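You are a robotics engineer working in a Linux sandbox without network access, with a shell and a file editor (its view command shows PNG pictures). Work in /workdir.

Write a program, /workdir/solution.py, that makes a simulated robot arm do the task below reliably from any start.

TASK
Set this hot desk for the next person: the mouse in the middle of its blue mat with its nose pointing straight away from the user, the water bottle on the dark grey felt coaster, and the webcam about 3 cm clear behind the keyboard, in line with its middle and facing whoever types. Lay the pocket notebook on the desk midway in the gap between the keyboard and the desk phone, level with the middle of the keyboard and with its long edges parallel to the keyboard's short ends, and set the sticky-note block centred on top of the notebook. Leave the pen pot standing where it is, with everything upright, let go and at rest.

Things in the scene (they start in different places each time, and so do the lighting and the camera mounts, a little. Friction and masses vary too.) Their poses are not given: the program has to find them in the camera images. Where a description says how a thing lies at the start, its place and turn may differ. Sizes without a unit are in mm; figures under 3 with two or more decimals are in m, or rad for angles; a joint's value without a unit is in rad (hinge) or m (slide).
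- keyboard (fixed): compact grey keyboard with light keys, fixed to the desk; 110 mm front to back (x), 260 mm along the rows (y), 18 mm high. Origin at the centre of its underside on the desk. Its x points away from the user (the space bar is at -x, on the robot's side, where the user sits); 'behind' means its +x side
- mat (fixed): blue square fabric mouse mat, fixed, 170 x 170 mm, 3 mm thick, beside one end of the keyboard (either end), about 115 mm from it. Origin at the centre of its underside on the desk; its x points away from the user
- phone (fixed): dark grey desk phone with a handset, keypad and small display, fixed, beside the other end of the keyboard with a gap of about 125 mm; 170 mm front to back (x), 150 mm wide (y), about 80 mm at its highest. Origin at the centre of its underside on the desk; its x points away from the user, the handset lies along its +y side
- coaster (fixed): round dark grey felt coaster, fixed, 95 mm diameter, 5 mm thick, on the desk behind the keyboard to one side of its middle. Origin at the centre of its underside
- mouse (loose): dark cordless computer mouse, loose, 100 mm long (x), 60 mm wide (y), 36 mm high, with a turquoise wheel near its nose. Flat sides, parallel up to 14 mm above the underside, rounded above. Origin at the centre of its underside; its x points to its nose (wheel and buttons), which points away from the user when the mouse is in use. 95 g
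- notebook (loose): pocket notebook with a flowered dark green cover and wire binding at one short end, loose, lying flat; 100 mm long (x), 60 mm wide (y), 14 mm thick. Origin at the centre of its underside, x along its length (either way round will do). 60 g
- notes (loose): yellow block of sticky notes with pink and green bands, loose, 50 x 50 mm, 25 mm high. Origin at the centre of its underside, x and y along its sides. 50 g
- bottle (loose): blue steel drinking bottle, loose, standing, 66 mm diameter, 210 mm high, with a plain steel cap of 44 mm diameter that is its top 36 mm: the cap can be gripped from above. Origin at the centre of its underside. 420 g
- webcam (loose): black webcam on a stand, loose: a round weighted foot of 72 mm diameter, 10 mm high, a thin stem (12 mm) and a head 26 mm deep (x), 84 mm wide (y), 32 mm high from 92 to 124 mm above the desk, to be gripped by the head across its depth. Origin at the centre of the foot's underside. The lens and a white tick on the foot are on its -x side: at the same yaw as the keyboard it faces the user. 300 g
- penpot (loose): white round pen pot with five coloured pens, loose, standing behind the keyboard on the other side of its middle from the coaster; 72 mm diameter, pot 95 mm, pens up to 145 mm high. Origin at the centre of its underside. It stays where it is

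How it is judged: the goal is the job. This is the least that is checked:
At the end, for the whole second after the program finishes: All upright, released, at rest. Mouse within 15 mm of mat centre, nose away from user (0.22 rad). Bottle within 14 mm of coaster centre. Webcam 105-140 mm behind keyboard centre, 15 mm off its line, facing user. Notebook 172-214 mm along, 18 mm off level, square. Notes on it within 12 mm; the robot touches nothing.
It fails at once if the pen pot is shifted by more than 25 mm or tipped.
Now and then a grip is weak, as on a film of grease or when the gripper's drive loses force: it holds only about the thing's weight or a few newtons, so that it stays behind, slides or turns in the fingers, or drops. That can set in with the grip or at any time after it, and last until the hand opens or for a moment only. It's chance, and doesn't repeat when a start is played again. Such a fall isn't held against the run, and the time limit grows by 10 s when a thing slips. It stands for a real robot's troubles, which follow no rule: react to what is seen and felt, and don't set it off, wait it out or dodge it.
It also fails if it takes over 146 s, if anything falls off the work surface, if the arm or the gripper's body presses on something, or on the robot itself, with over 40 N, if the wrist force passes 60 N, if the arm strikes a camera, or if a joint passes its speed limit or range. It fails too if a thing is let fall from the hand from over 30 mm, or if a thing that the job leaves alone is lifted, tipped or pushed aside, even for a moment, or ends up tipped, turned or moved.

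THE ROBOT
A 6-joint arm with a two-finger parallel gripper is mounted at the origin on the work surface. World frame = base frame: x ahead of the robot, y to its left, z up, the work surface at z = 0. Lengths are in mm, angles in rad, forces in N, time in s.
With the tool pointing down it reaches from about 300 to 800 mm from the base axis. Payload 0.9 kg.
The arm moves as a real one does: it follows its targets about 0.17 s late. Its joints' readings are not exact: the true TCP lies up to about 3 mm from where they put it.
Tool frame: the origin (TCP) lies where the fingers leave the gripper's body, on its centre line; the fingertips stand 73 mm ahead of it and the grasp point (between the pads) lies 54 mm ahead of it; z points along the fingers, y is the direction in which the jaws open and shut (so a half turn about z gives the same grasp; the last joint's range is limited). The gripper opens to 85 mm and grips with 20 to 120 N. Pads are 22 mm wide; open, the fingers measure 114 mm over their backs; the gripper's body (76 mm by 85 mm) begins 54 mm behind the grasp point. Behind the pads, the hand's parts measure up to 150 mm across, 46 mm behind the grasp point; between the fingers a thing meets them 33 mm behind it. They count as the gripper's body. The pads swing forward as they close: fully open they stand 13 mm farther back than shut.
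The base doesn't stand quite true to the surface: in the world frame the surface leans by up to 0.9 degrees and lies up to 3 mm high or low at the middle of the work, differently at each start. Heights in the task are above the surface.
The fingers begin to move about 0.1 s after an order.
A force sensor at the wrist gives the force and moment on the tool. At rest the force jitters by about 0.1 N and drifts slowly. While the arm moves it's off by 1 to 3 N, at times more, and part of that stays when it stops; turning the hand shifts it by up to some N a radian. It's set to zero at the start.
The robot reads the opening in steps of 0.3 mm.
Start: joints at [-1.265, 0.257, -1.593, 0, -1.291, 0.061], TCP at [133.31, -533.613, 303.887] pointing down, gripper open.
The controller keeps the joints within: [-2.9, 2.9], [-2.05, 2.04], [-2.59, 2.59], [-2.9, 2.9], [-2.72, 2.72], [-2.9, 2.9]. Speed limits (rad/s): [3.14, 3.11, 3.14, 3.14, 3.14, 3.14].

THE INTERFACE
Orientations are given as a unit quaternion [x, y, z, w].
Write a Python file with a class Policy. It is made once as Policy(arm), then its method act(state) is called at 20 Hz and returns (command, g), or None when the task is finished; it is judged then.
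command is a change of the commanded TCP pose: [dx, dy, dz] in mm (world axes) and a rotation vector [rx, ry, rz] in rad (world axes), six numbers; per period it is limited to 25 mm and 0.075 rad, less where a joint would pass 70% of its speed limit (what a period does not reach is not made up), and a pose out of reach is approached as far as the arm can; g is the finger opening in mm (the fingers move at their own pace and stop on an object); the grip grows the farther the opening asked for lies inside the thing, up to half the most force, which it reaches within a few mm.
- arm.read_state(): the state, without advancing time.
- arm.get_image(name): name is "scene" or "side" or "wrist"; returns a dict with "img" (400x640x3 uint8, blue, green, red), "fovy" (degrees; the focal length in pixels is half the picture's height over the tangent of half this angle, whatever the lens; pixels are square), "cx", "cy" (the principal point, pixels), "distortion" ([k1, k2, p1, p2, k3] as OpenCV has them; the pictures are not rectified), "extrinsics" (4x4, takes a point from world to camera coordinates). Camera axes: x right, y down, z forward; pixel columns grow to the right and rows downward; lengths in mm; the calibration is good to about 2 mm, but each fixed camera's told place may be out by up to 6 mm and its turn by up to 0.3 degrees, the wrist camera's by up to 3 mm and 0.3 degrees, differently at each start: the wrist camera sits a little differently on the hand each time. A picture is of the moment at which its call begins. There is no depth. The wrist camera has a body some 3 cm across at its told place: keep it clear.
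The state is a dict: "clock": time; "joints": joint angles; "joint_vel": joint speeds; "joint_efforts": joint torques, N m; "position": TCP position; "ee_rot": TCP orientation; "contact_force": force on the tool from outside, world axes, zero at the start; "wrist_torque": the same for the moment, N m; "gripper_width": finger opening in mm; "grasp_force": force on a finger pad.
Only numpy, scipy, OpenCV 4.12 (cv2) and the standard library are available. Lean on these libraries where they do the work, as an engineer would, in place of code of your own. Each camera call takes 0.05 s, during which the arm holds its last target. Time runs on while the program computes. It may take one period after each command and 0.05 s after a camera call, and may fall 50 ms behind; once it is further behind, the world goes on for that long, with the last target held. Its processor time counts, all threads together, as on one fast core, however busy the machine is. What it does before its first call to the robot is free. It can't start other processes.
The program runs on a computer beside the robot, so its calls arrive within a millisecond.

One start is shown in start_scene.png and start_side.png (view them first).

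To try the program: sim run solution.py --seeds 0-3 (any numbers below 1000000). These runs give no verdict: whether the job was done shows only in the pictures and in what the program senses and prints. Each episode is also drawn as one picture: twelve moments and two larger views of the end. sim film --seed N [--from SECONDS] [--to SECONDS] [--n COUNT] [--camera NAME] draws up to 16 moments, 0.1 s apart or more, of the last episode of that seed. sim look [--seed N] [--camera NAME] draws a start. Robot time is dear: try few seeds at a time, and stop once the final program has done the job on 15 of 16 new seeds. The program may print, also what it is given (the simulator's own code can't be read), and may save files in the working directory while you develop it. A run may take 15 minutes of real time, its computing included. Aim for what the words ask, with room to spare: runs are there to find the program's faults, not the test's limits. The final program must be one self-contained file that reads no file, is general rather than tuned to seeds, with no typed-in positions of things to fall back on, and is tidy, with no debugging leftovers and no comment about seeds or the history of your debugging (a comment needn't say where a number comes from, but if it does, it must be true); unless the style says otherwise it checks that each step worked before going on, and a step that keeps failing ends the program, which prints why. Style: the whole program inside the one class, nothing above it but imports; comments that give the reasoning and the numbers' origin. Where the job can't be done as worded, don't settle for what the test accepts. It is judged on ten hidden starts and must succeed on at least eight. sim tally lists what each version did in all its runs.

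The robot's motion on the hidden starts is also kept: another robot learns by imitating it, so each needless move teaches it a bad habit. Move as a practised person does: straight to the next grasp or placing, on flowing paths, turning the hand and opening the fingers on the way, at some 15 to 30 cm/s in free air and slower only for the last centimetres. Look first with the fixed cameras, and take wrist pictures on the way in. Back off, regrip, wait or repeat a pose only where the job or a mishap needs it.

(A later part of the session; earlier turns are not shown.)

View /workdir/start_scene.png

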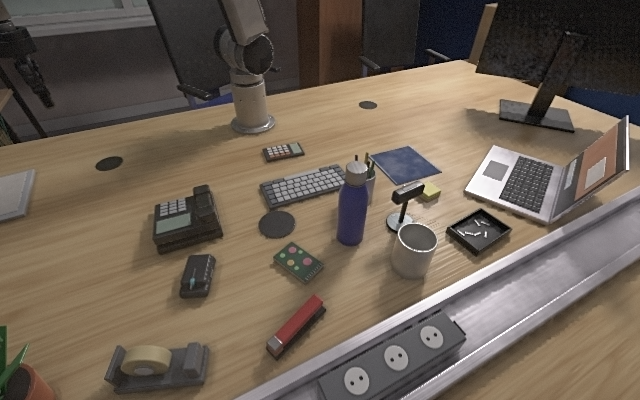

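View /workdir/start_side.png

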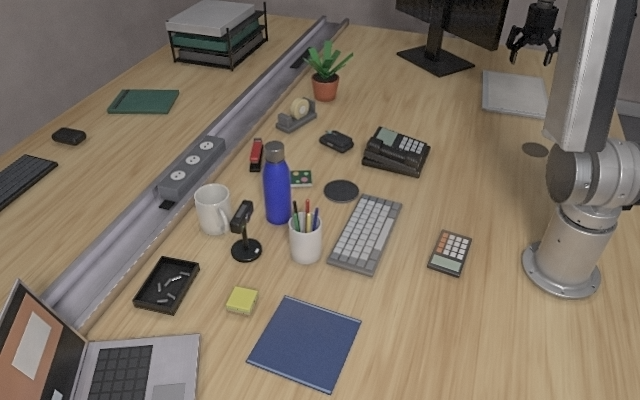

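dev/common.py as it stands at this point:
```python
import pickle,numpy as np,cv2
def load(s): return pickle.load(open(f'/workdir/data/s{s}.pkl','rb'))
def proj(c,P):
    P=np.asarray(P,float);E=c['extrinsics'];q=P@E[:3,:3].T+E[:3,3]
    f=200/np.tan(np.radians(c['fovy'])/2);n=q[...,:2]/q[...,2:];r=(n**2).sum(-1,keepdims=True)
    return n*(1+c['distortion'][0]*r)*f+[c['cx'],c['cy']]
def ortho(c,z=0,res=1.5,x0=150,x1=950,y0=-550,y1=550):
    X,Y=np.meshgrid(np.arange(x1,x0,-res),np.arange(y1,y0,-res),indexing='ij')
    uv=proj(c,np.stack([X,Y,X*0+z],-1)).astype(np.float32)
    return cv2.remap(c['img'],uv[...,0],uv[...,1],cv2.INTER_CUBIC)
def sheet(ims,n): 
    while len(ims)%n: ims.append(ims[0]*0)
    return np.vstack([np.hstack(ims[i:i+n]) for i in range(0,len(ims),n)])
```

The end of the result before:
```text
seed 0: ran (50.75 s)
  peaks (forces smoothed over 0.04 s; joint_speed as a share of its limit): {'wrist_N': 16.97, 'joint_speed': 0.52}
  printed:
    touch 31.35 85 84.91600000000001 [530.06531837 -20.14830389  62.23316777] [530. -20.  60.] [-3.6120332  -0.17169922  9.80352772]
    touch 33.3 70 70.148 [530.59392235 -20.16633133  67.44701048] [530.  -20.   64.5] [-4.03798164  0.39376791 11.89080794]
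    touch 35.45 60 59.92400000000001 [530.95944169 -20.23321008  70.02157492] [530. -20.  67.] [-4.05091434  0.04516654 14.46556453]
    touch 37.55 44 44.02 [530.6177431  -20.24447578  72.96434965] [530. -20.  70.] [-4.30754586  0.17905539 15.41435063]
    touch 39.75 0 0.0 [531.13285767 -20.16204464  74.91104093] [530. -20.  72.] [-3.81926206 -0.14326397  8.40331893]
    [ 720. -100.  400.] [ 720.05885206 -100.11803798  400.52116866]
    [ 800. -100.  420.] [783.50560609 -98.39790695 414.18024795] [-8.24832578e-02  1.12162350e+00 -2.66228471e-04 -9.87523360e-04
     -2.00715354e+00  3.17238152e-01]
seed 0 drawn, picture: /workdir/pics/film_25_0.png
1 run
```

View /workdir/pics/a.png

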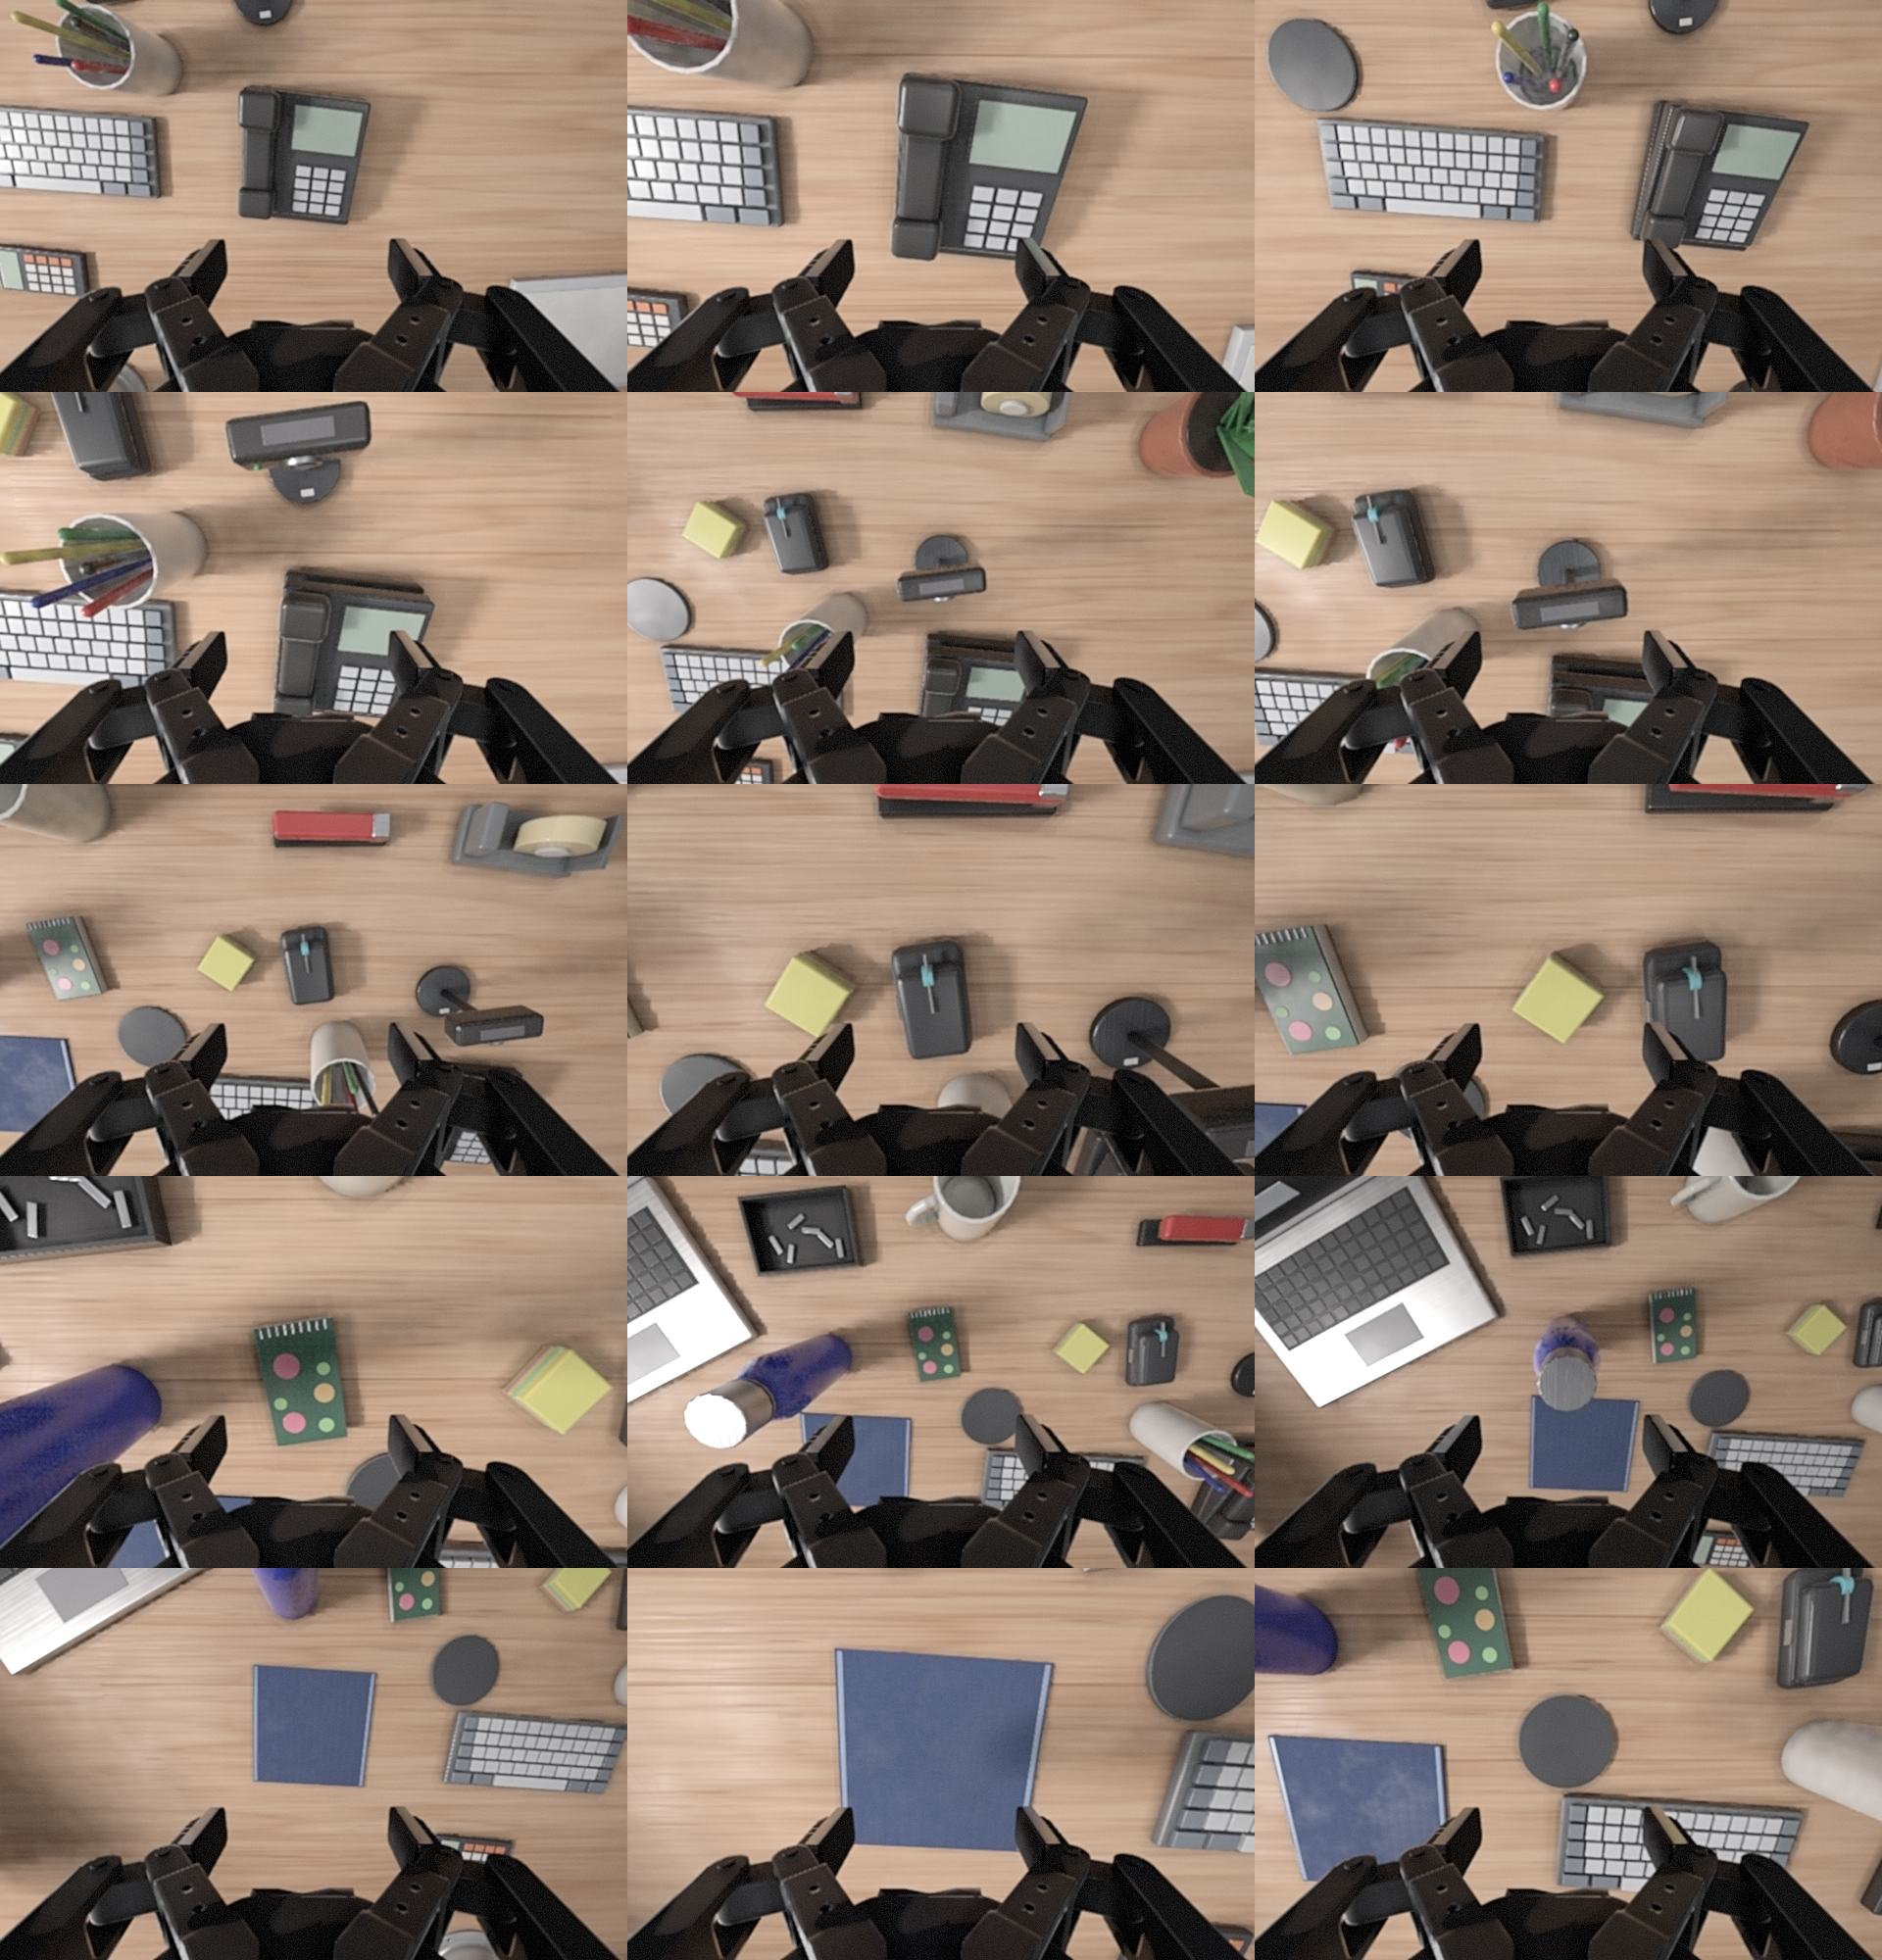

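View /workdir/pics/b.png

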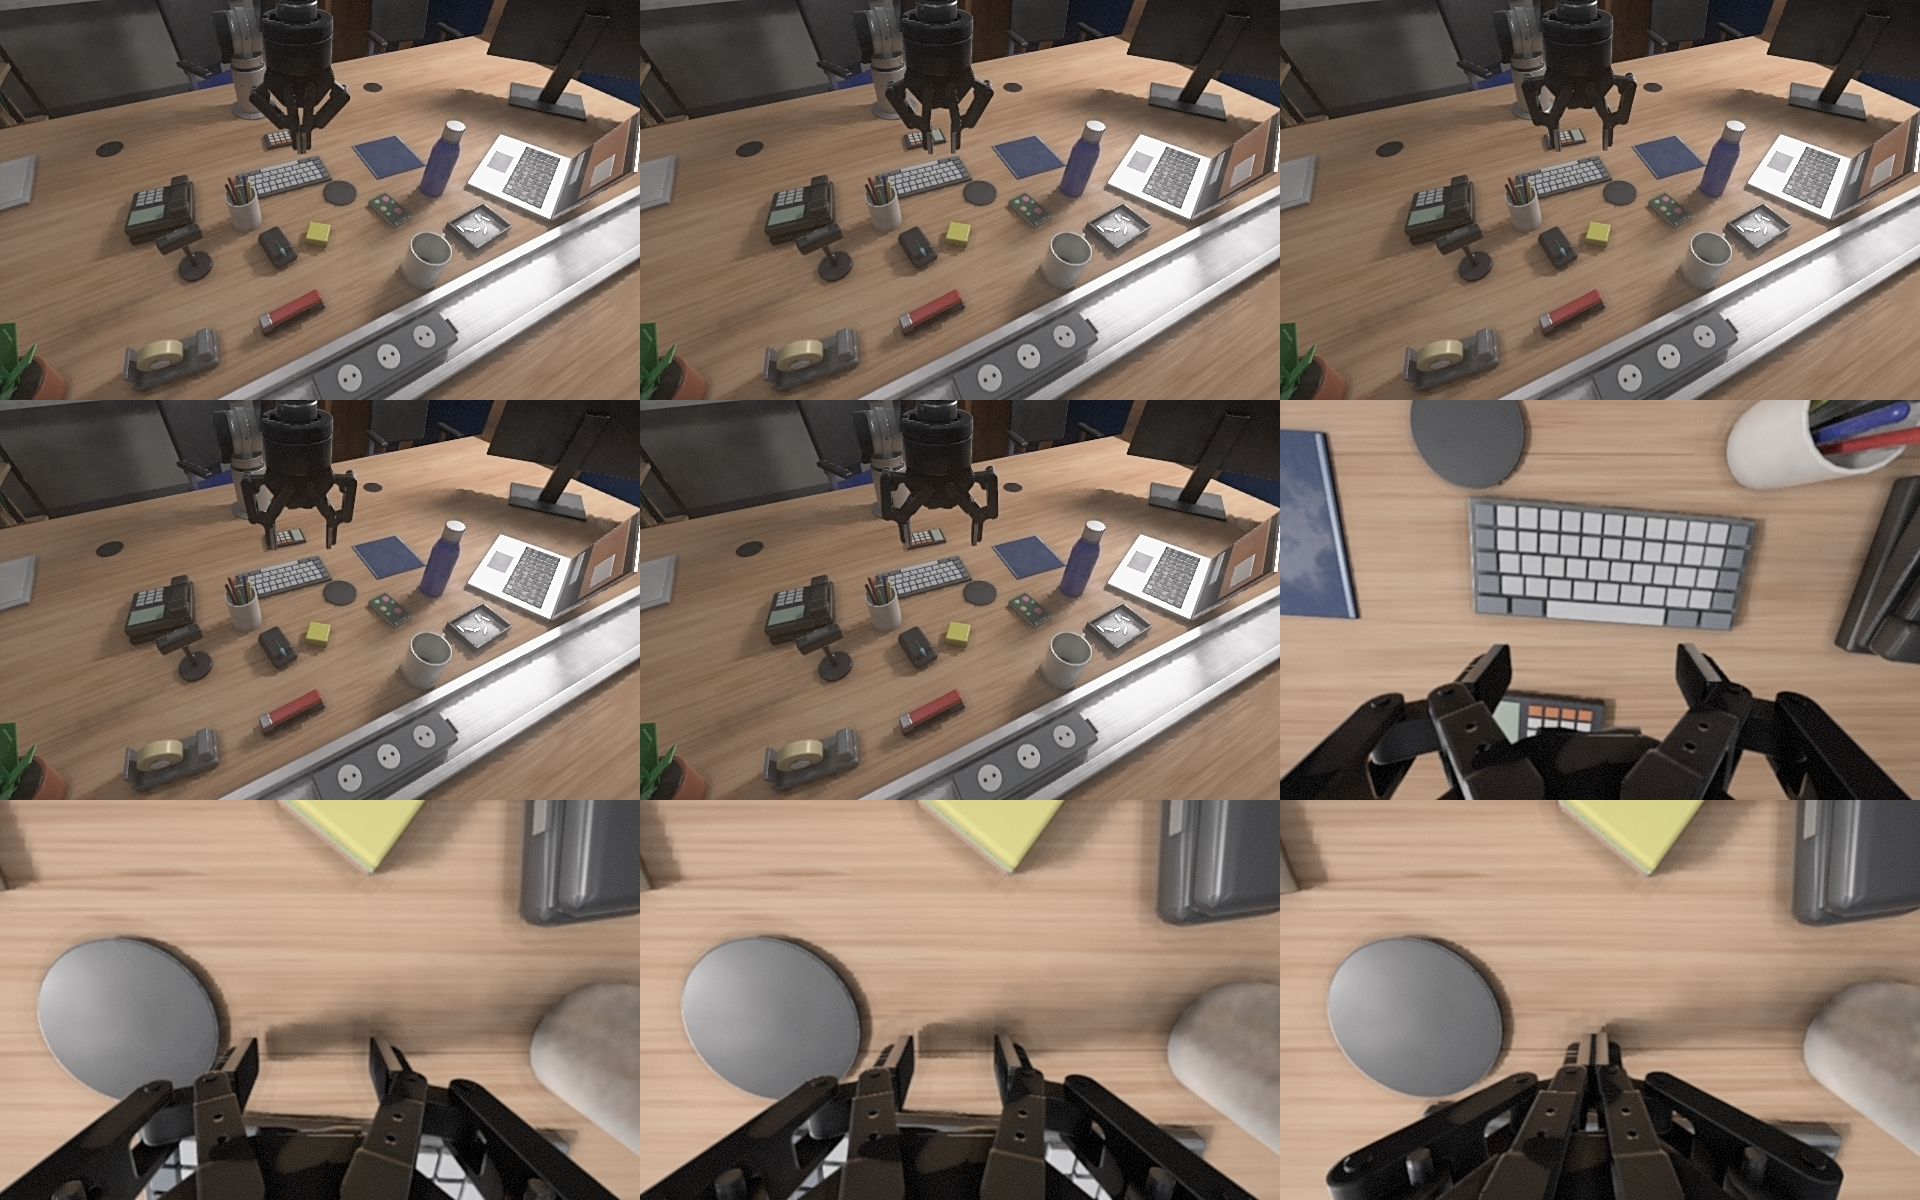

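```bash
cd /workdir/dev; cat > m1.py <<'E'
from common import *
from scipy.spatial.transform import Rotation as R
from scipy.optimize import least_squares
log,pics=pickle.load(open('../data/probe.pkl','rb'))
w=[p for p in pics if p['name']=='wrist']
q=np.array([l['joints'] for l in log]);P=np.array([l['position'] for l in log])
r=np.hypot(P[:,0],P[:,1]);print('base',np.abs(np.arctan2(P[:,1],P[:,0])-q[:,0]).max(), np.median(r*np.sin(np.arctan2(P[:,1],P[:,0])-q[:,0])))
r=P[:,0]*np.cos(q[:,0])+P[:,1]*np.sin(q[:,0])
a=q[:,1];b=q[:,1]-q[:,2]
A=np.c_[a*0+1,np.sin(a),np.cos(a),np.sin(b),np.cos(b)]
for y in (r,P[:,2]): x=np.linalg.lstsq(A,y,rcond=None)[0];print(x.round(1),np.std(A@x-y))
def plane(c,o,u,v,U,V,res=.25):
    a,b=np.meshgrid(np.arange(*U,res),np.arange(V[1],V[0],-res))
    uv=proj(c,o+a[...,None]*np.array(u)+b[...,None]*np.array(v)).astype(np.float32)
    im=cv2.remap(c['img'],uv[...,0],uv[...,1],cv2.INTER_CUBIC); im=(255*(im/255.)**.6).astype(np.uint8)
    for x in range(U[0],U[1],20):
        for y in range(V[0],V[1],20): cv2.circle(im,(int((x-U[0])/res),int((V[1]-y)/res)),3 if x==0 or y==0 else 1,(0,0,255),-1)
    return im
ims=[]
for c in pics[-3:]:
    Rm=R.from_quat(c['state']['ee_rot']).as_matrix()
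    ims.append(plane(c,c['state']['position'],Rm[:,1],-Rm[:,2],(-80,80),(-80,120)))
ims+= [cv2.resize((255*(w[i]['img'][y:y+200,x:x+160]/255.)**.6).astype(np.uint8),None,fx=4,fy=4,interpolation=cv2.INTER_CUBIC) for i,x,y in((0,230,60),(2,375,80),(15,480,70))]
cv2.imwrite('../pics/a.png',sheet(ims,3))
for l in log[618:634]: print(round(l['clock'],2),l['cmd'][2],l['position'].round(2),l['contact_force'].round(2),l['grasp_force'])
print(np.array([l['contact_force'] for l in log[:600:12]]).round(1).T)
E
python3 m1.py
```

View /workdir/pics/a.png

```text
base 0.08327055121386165 -33.2974161728325
[  6.  407.9  -4.  461.5   0.5] 0.48560596098480646
[ 3.560e+01 -1.000e-01  4.097e+02 -1.000e-01  4.628e+02] 0.019162962280650727
31.95 72.0 [529.04 -20.18  71.09] [-1.83 -0.72  0.06] 0.0
32.0 72.0 [529.02 -20.18  71.26] [-1.67 -0.74  0.02] 0.0
32.05 72.0 [529.01 -20.18  71.39] [-1.72 -0.73  0.1 ] 0.0
32.1 72.0 [529.01 -20.18  71.51] [-1.71 -0.76 -0.01] 0.0
32.15 72.0 [529.02 -20.19  71.61] [-1.69 -0.78  0.18] 0.0
32.2 72.0 [529.03 -20.18  71.69] [-1.7  -0.79  0.06] 0.0
32.25 72.0 [529.04 -20.18  71.75] [-1.67 -0.76 -0.02] 0.0
32.3 72.0 [529.09 -20.18  71.83] [-1.63 -0.83 -0.03] 0.0
32.35 72.0 [529.33 -20.17  72.  ] [-1.91 -0.76 -0.08] 0.0
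32.4 72.0 [529.55 -20.17  72.16] [-1.75 -0.59  0.11] 0.0
32.6 71.5 [529.91 -20.16  72.42] [-1.83 -0.83  0.13] 0.0
32.65 71.0 [529.94 -20.16  72.43] [-1.74 -0.91  0.07] 0.0
32.7 70.5 [529.94 -20.16  72.43] [-1.76 -0.85  0.07] 0.0
32.75 70.0 [529.94 -20.16  72.43] [-1.72 -0.88  0.1 ] 0.0
32.8 69.5 [529.94 -20.16  72.43] [-1.77 -0.84 -0.02] 0.0
32.85 69.0 [529.94 -20.16  72.44] [-1.92 -0.92  0.08] 0.0
[[ 0.  -1.1 -2.1 -1.2 -1.9 -1.7 -1.8 -2.4 -1.3 -1.9 -2.4 -1.6 -2.2 -1.3
  -1.1 -1.7 -1.9 -1.4 -1.9 -2.2 -2.  -1.5 -1.7 -1.6 -2.2 -1.9 -1.9 -1.6
  -1.9 -2.2 -1.9 -2.  -3.  -1.6 -1.4 -1.8 -1.8 -2.8 -1.2 -1.7 -1.3 -2.3
  -1.9 -2.1 -1.5 -1.9 -1.6 -2.  -1.6 -1.7]
 [ 0.  -0.1 -0.3 -0.7 -0.9 -0.8 -0.7 -1.  -0.8 -0.8 -1.1 -0.9 -0.7 -0.7
  -0.7 -0.9 -0.4 -1.  -1.  -1.4 -0.8 -0.3 -0.9 -1.  -0.9 -1.1 -1.3 -0.6
  -1.3 -0.9 -0.6 -0.8 -1.3 -0.9 -0.6 -0.1 -0.6 -0.5 -1.  -0.8 -0.6 -1.1
  -0.9 -0.3 -0.9 -0.8 -0.8 -0.8 -0.5 -0.8]
 [ 0.   0.  -0.3 -0.1 -0.1 -0.2 -0.4 -0.2  0.2 -0.   0.3  0.1 -0.   0.4
   0.9  0.1 -0.4  0.2 -0.1  0.5  0.2 -0.2 -0.   0.  -0.  -0.1 -0.7  0.6
  -0.2  0.2 -0.2  0.1  0.1 -0.1  0.5 -0.3  0.2 -0.1  0.1  0.1 -0.4 -0.1
   1.1 -0.2 -0.4  0.1  0.2  0.1 -0.   0. ]]
```

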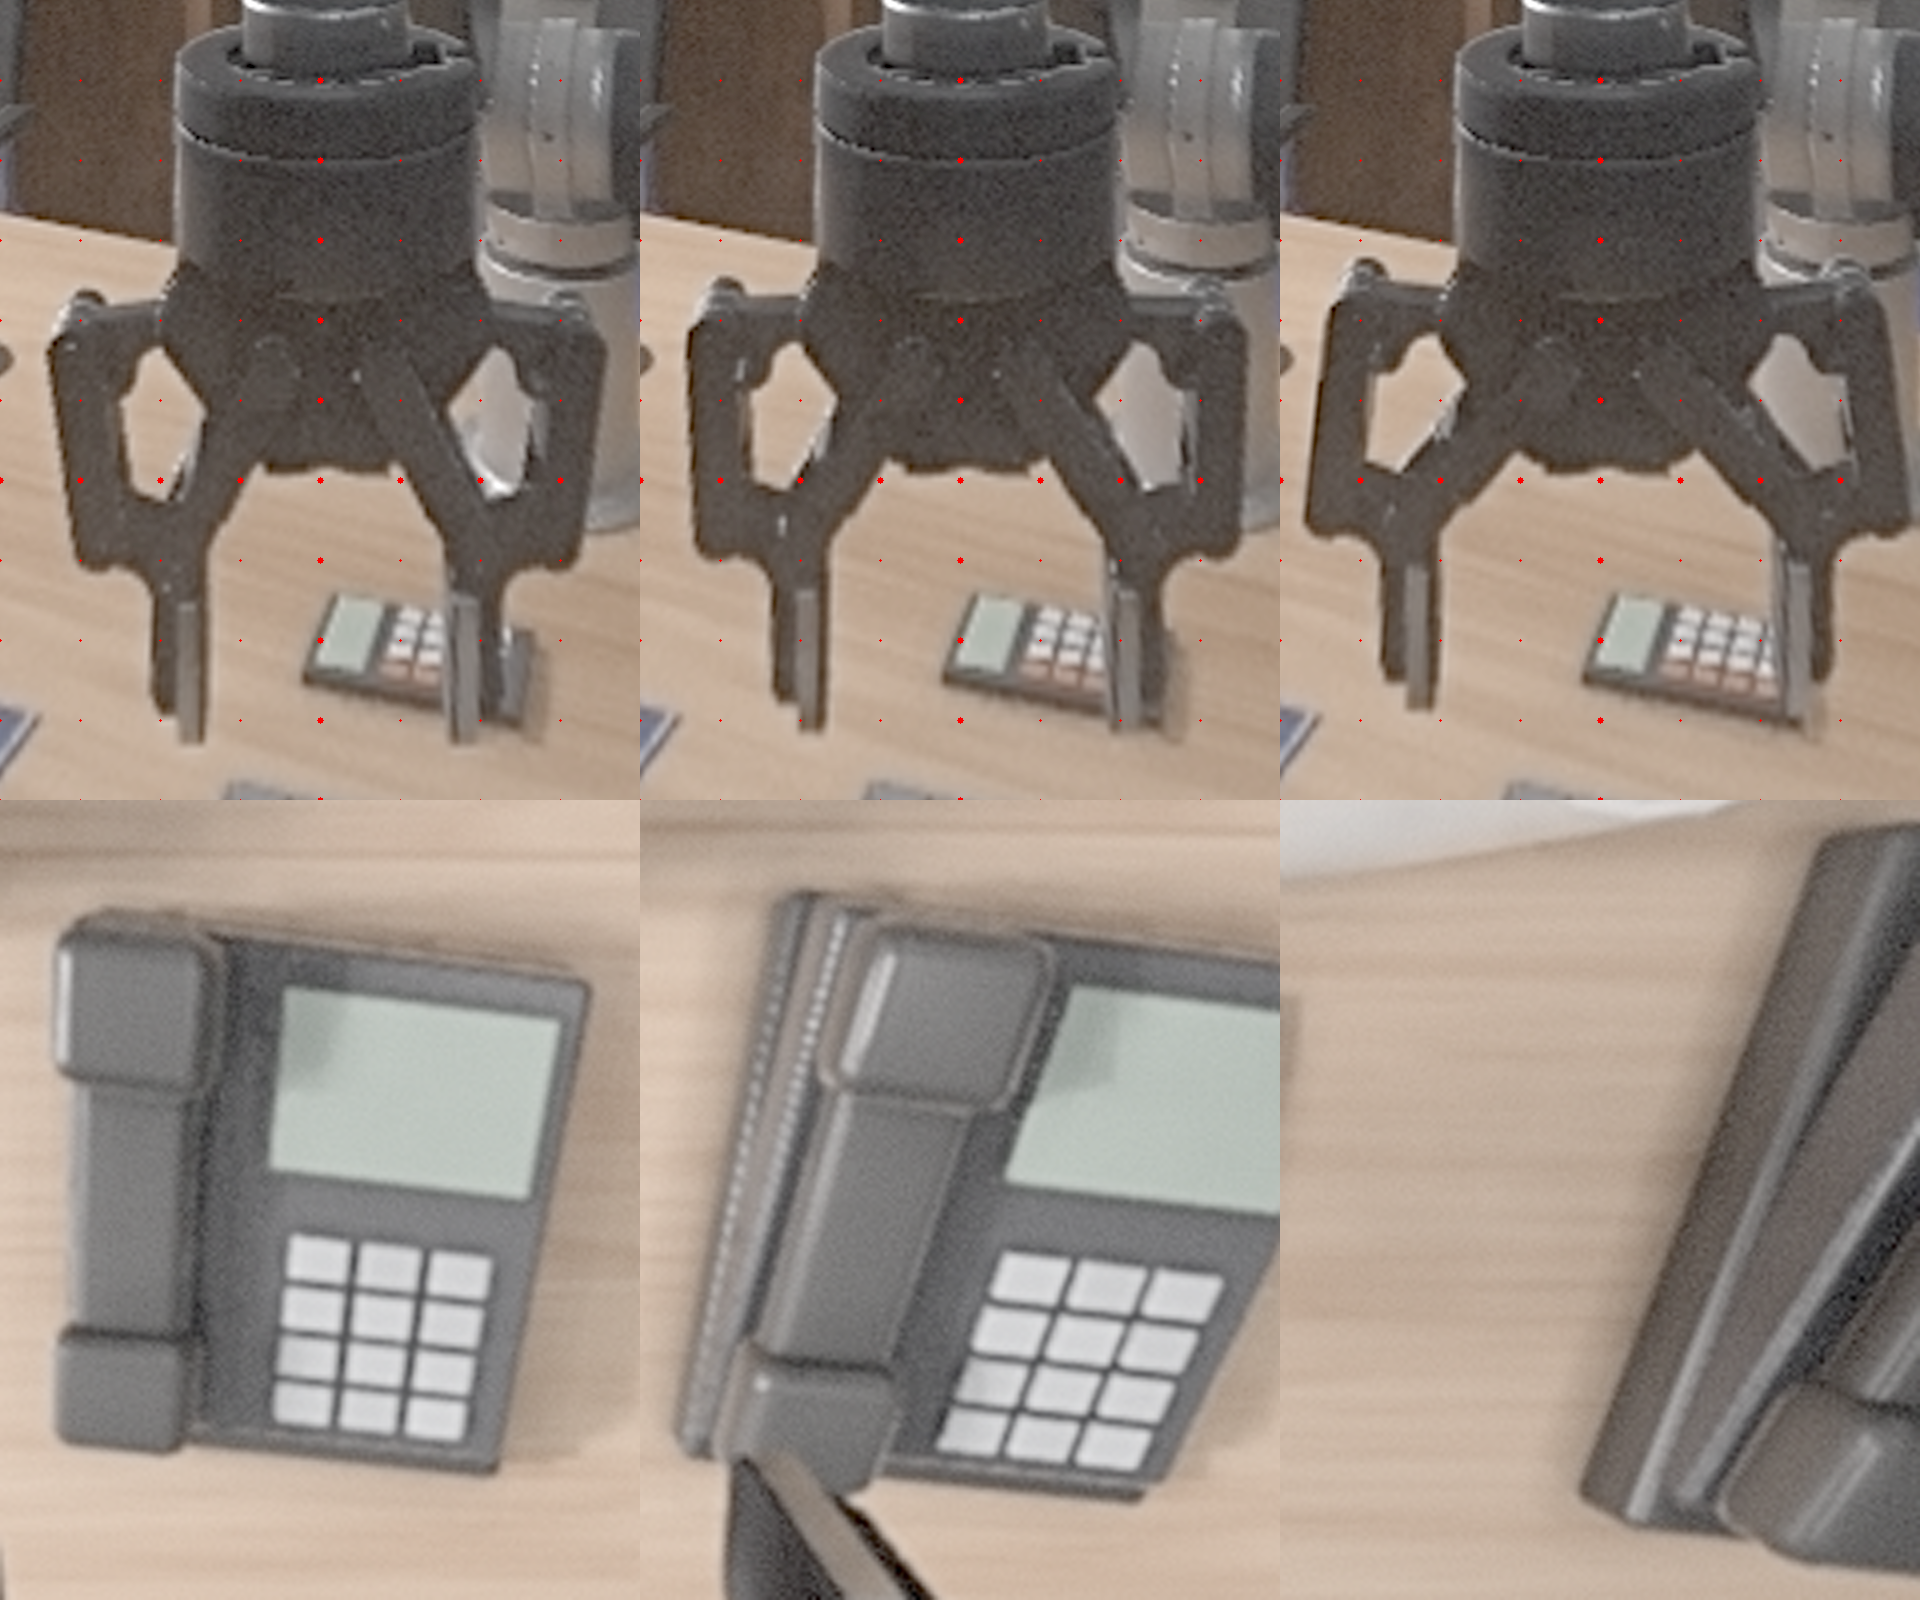

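```bash
cd /workdir/dev; cat > m2.py <<'E'
from common import *
from scipy.optimize import least_squares
log,pics=pickle.load(open('../data/probe.pkl','rb'))
w=[p for p in pics if p['name']=='wrist']
a=lambda p:np.array([p[0]/4+230,(p[1]-800)/4+60])-.375
b=lambda p:np.array([(p[0]-640)/4+375,(p[1]-800)/4+80])-.375
def tri(p,q): return least_squares(lambda X:np.r_[proj(w[0],X)-a(p),proj(w[2],X)-b(q)],[400,-300,0]).x
def onz(c,uv,z): return np.r_[least_squares(lambda X:proj(c,np.r_[X,z])-uv,[400,-300]).x,z]
A=onz(w[2],b((775,897)),3);B=onz(w[2],b((675,1450)),3);print(A,B)
ex=(A-B)/np.linalg.norm(A-B);ey=np.cross([0,0,1],ex);o=(A+B)/2-75*ey;o[2]=0
for n,p,q in [('mid rear',(95,1090),(858,1095)),('mid front',(88,1325),(778,1355)),('ear',(66,950),(888,955)),('ear f',(65,1060),(848,1070)),('mouth',(68,1350),(762,1382)),('disp',(287,987),(1074,987)),('disp',(270,1166),(1005,1182)),('slab',(495,1465),(1165,1482)),('key',(275,1422),(937,1448))]:
    X=tri(p,q)-o;print(n,np.round([X@ex,X@ey,X[2]],1))
g=lambda i,x,y,s=160:cv2.resize((255*(w[i]['img'][y:y+s,x:x+s]/255.)**.7).astype(np.uint8),(480,480),interpolation=cv2.INTER_CUBIC)
cv2.imwrite('../pics/a.png',sheet([g(3,225,0),g(5,240,120),g(7,230,140),g(8,360,140),g(14,480,0),g(9,230,130),g(9,480,130),g(10,40,120,200),g(11,240,110),g(15,170,70),g(15,330,70),g(2,220,0)],4))
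for l in log[:75:2]: print(round(l['clock'],2),l['cmd'].round(1),l['position'].round(1))
for l in log[585:612]: print(round(l['clock'],2),l['cmd'].round(1),l['position'].round(1),l['contact_force'].round(1))
print([(round(l['clock'],2),l['g'],round(l['gripper_width'])) for l in log[735:760]])
E
python3 m2.py
```

View /workdir/pics/a.png

```text
[ 506.37531414 -304.37709304    3.        ] [ 337.4491631  -286.24235813    3.        ]
mid rear [36.2 62.2 58.1]
mid front [-35.4  64.3  45.9]
ear [69.8 67.8 72.4]
ear f [42.9 68.8 65.6]
mouth [-42.2  68.9  50.5]
disp [68.1 12.5 51.6]
disp [18.  13.5 44.4]
slab [-71.9 -68.1  25.8]
key [-65.   6.  30.]
0.0 [ 133.3 -533.4  303.3] [ 133.3 -533.4  303.3]
0.2 [ 134.9 -532.4  303.3] [ 133.3 -533.4  303.3]
0.3 [ 139.8 -529.7  303.3] [ 133.5 -533.3  303.3]
0.4 [ 147.4 -525.3  303.2] [ 136.7 -532.5  303.7]
0.5 [ 157.5 -519.4  303. ] [ 143.1 -529.   304.2]
0.6 [ 169.8 -512.4  302.9] [ 152.1 -523.5  304. ]
0.7 [ 184.  -504.2  302.7] [ 163.4 -516.8  303.9]
0.8 [ 199.7 -495.2  302.5] [ 176.5 -509.3  303.8]
0.9 [ 216.6 -485.5  302.3] [ 191.2 -500.9  303.7]
1.0 [ 234.3 -475.3  302.1] [ 207.3 -491.7  303.5]
1.1 [ 252.7 -464.7  301.8] [ 224.5 -481.8  303.3]
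1.2 [ 271.3 -454.   301.6] [ 242.5 -471.5  303.1]
1.3 [ 289.8 -443.4  301.4] [ 260.9 -461.   302.9]
1.4 [ 307.9 -433.   301.2] [ 279.2 -450.1  302.9]
1.5 [ 325.3 -423.   300.9] [ 296.9 -438.7  302.9]
1.6 [ 341.6 -413.6  300.7] [ 314.  -427.8  303. ]
1.7 [ 356.6 -405.   300.5] [ 330.9 -418.2  303. ]
1.8 [ 369.8 -397.3  300.4] [ 346.7 -409.3  302.7]
1.9 [ 381.1 -390.9  300.2] [ 361.1 -401.3  302.5]
2.0 [ 390.  -385.7  300.1] [ 373.7 -394.3  302.3]
2.1 [ 396.3 -382.1  300. ] [ 384.  -388.3  302.2]
2.2 [ 399.6 -380.2  300. ] [ 391.8 -384.1  301.8]
2.3 [ 400. -380.  300.] [ 396.9 -381.6  301.1]
2.4 [ 400. -380.  300.] [ 399.  -380.6  300.7]
2.5 [ 400. -380.  300.] [ 399.5 -380.5  300.7]
2.6 [ 400. -380.  300.] [ 399.6 -380.5  300.7]
2.75 [ 400.  -379.5  299. ] [ 399.7 -380.5  300.6]
2.85 [ 400.  -375.9  291.8] [ 400.  -380.3  300.6]
2.95 [ 400.  -369.6  279.1] [ 400.8 -378.8  297.4]
3.05 [ 400.  -361.5  263.1] [ 400.7 -373.6  286.7]
3.15 [ 400.  -352.8  245.6] [ 400.4 -366.3  272.4]
3.25 [ 400.  -344.3  228.6] [ 400.5 -358.1  256.6]
3.35 [ 400. -337.  214.] [ 400.5 -349.6  239.8]
3.45 [ 400.  -331.9  203.8] [ 400.4 -341.7  224.2]
3.55 [ 400. -330.  200.] [ 400.3 -335.4  211.7]
3.65 [ 400. -330.  200.] [ 400.2 -331.7  204.2]
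3.75 [ 400. -330.  200.] [ 400.2 -330.6  201.8]
3.85 [ 400. -330.  200.] [ 400.2 -330.5  201.2]
30.3 [530.  -20.   70.5] [530.  -20.2  72.6] [-1.6 -0.8  0.1]
30.35 [530. -20.  70.] [530.  -20.2  72.1] [-1.6 -0.8 -0.2]
30.4 [530.  -20.   69.5] [530.  -20.2  71.6] [-1.6 -0.8  0.1]
30.45 [530. -20.  69.] [530.  -20.2  71.1] [-1.7 -0.8  0. ]
30.5 [530.  -20.   68.5] [530.  -20.2  70.6] [-1.7 -0.7  0.1]
30.55 [530. -20.  68.] [530.  -20.2  70.1] [-1.8 -1.1  0.1]
30.6 [530.  -20.   67.5] [530.  -20.2  69.6] [-1.7 -0.9  0.2]
30.65 [530. -20.  67.] [530.  -20.2  69.1] [-1.8 -0.8  0.1]
30.7 [530.  -20.   66.5] [530.  -20.2  68.6] [-1.9 -0.7  0.2]
30.75 [530. -20.  66.] [530.  -20.2  68.1] [-2.1 -0.6  0.2]
30.8 [530.  -20.   65.5] [530.  -20.2  67.6] [-1.8 -0.7  0.1]
30.85 [530. -20.  65.] [530.  -20.2  67.1] [-1.7 -0.6  0.2]
30.9 [530.  -20.   64.5] [530.  -20.2  66.6] [-1.8 -0.9  0.3]
30.95 [530. -20.  64.] [530.  -20.2  66.1] [-1.9 -0.9  0.5]
31.0 [530.  -20.   63.5] [530.  -20.2  65.6] [-1.9 -0.8  0.3]
31.05 [530. -20.  63.] [530.  -20.2  65.1] [-1.8 -0.8  0. ]
31.1 [530.  -20.   62.5] [530.  -20.2  64.6] [-1.8 -0.8  0.4]
31.15 [530. -20.  62.] [530.  -20.2  64.1] [-1.8 -0.8  0.2]
31.2 [530.  -20.   61.5] [530.  -20.2  63.6] [-1.7 -0.7  0.2]
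31.25 [530. -20.  61.] [530.  -20.2  63.1] [-1.5 -0.7 -0.1]
31.3 [530.  -20.   60.5] [530.  -20.2  62.6] [-1.7 -0.6  0.1]
31.35 [530. -20.  60.] [530.1 -20.1  62.2] [-3.6 -0.2  9.8]
31.4 [530.  -20.   61.2] [530.1 -20.1  62.2] [-3.9  0.1 14.1]
31.45 [530.  -20.   64.2] [530.1 -20.1  62.2] [-3.9  0.1 14.2]
31.5 [530.  -20.   67.8] [530.1 -20.1  62.2] [-3.9  0.2 14.1]
31.55 [530.  -20.   70.8] [530.1 -20.2  62.2] [-3.2 -0.2 10.1]
31.6 [530. -20.  72.] [529.8 -20.2  62.8] [-1.4 -1.  -0. ]
[(38.25, 0, 8), (38.3, 0, 1), (38.35, 0, 0), (38.4, 0, 0), (38.45, 0, 0), (38.5, 0, 0), (38.55, 0, 0), (38.6, 0, 0), (38.8, 0, 0), (38.85, 0, 0), (38.9, 0, 0), (38.95, 0, 0), (39.0, 0, 0), (39.05, 0, 0), (39.1, 0, 0), (39.15, 0, 0), (39.2, 0, 0), (39.25, 0, 0), (39.3, 0, 0), (39.35, 0, 0), (39.4, 0, 0), (39.45, 0, 0), (39.5, 0, 0), (39.55, 0, 0), (39.6, 0, 0)]
```

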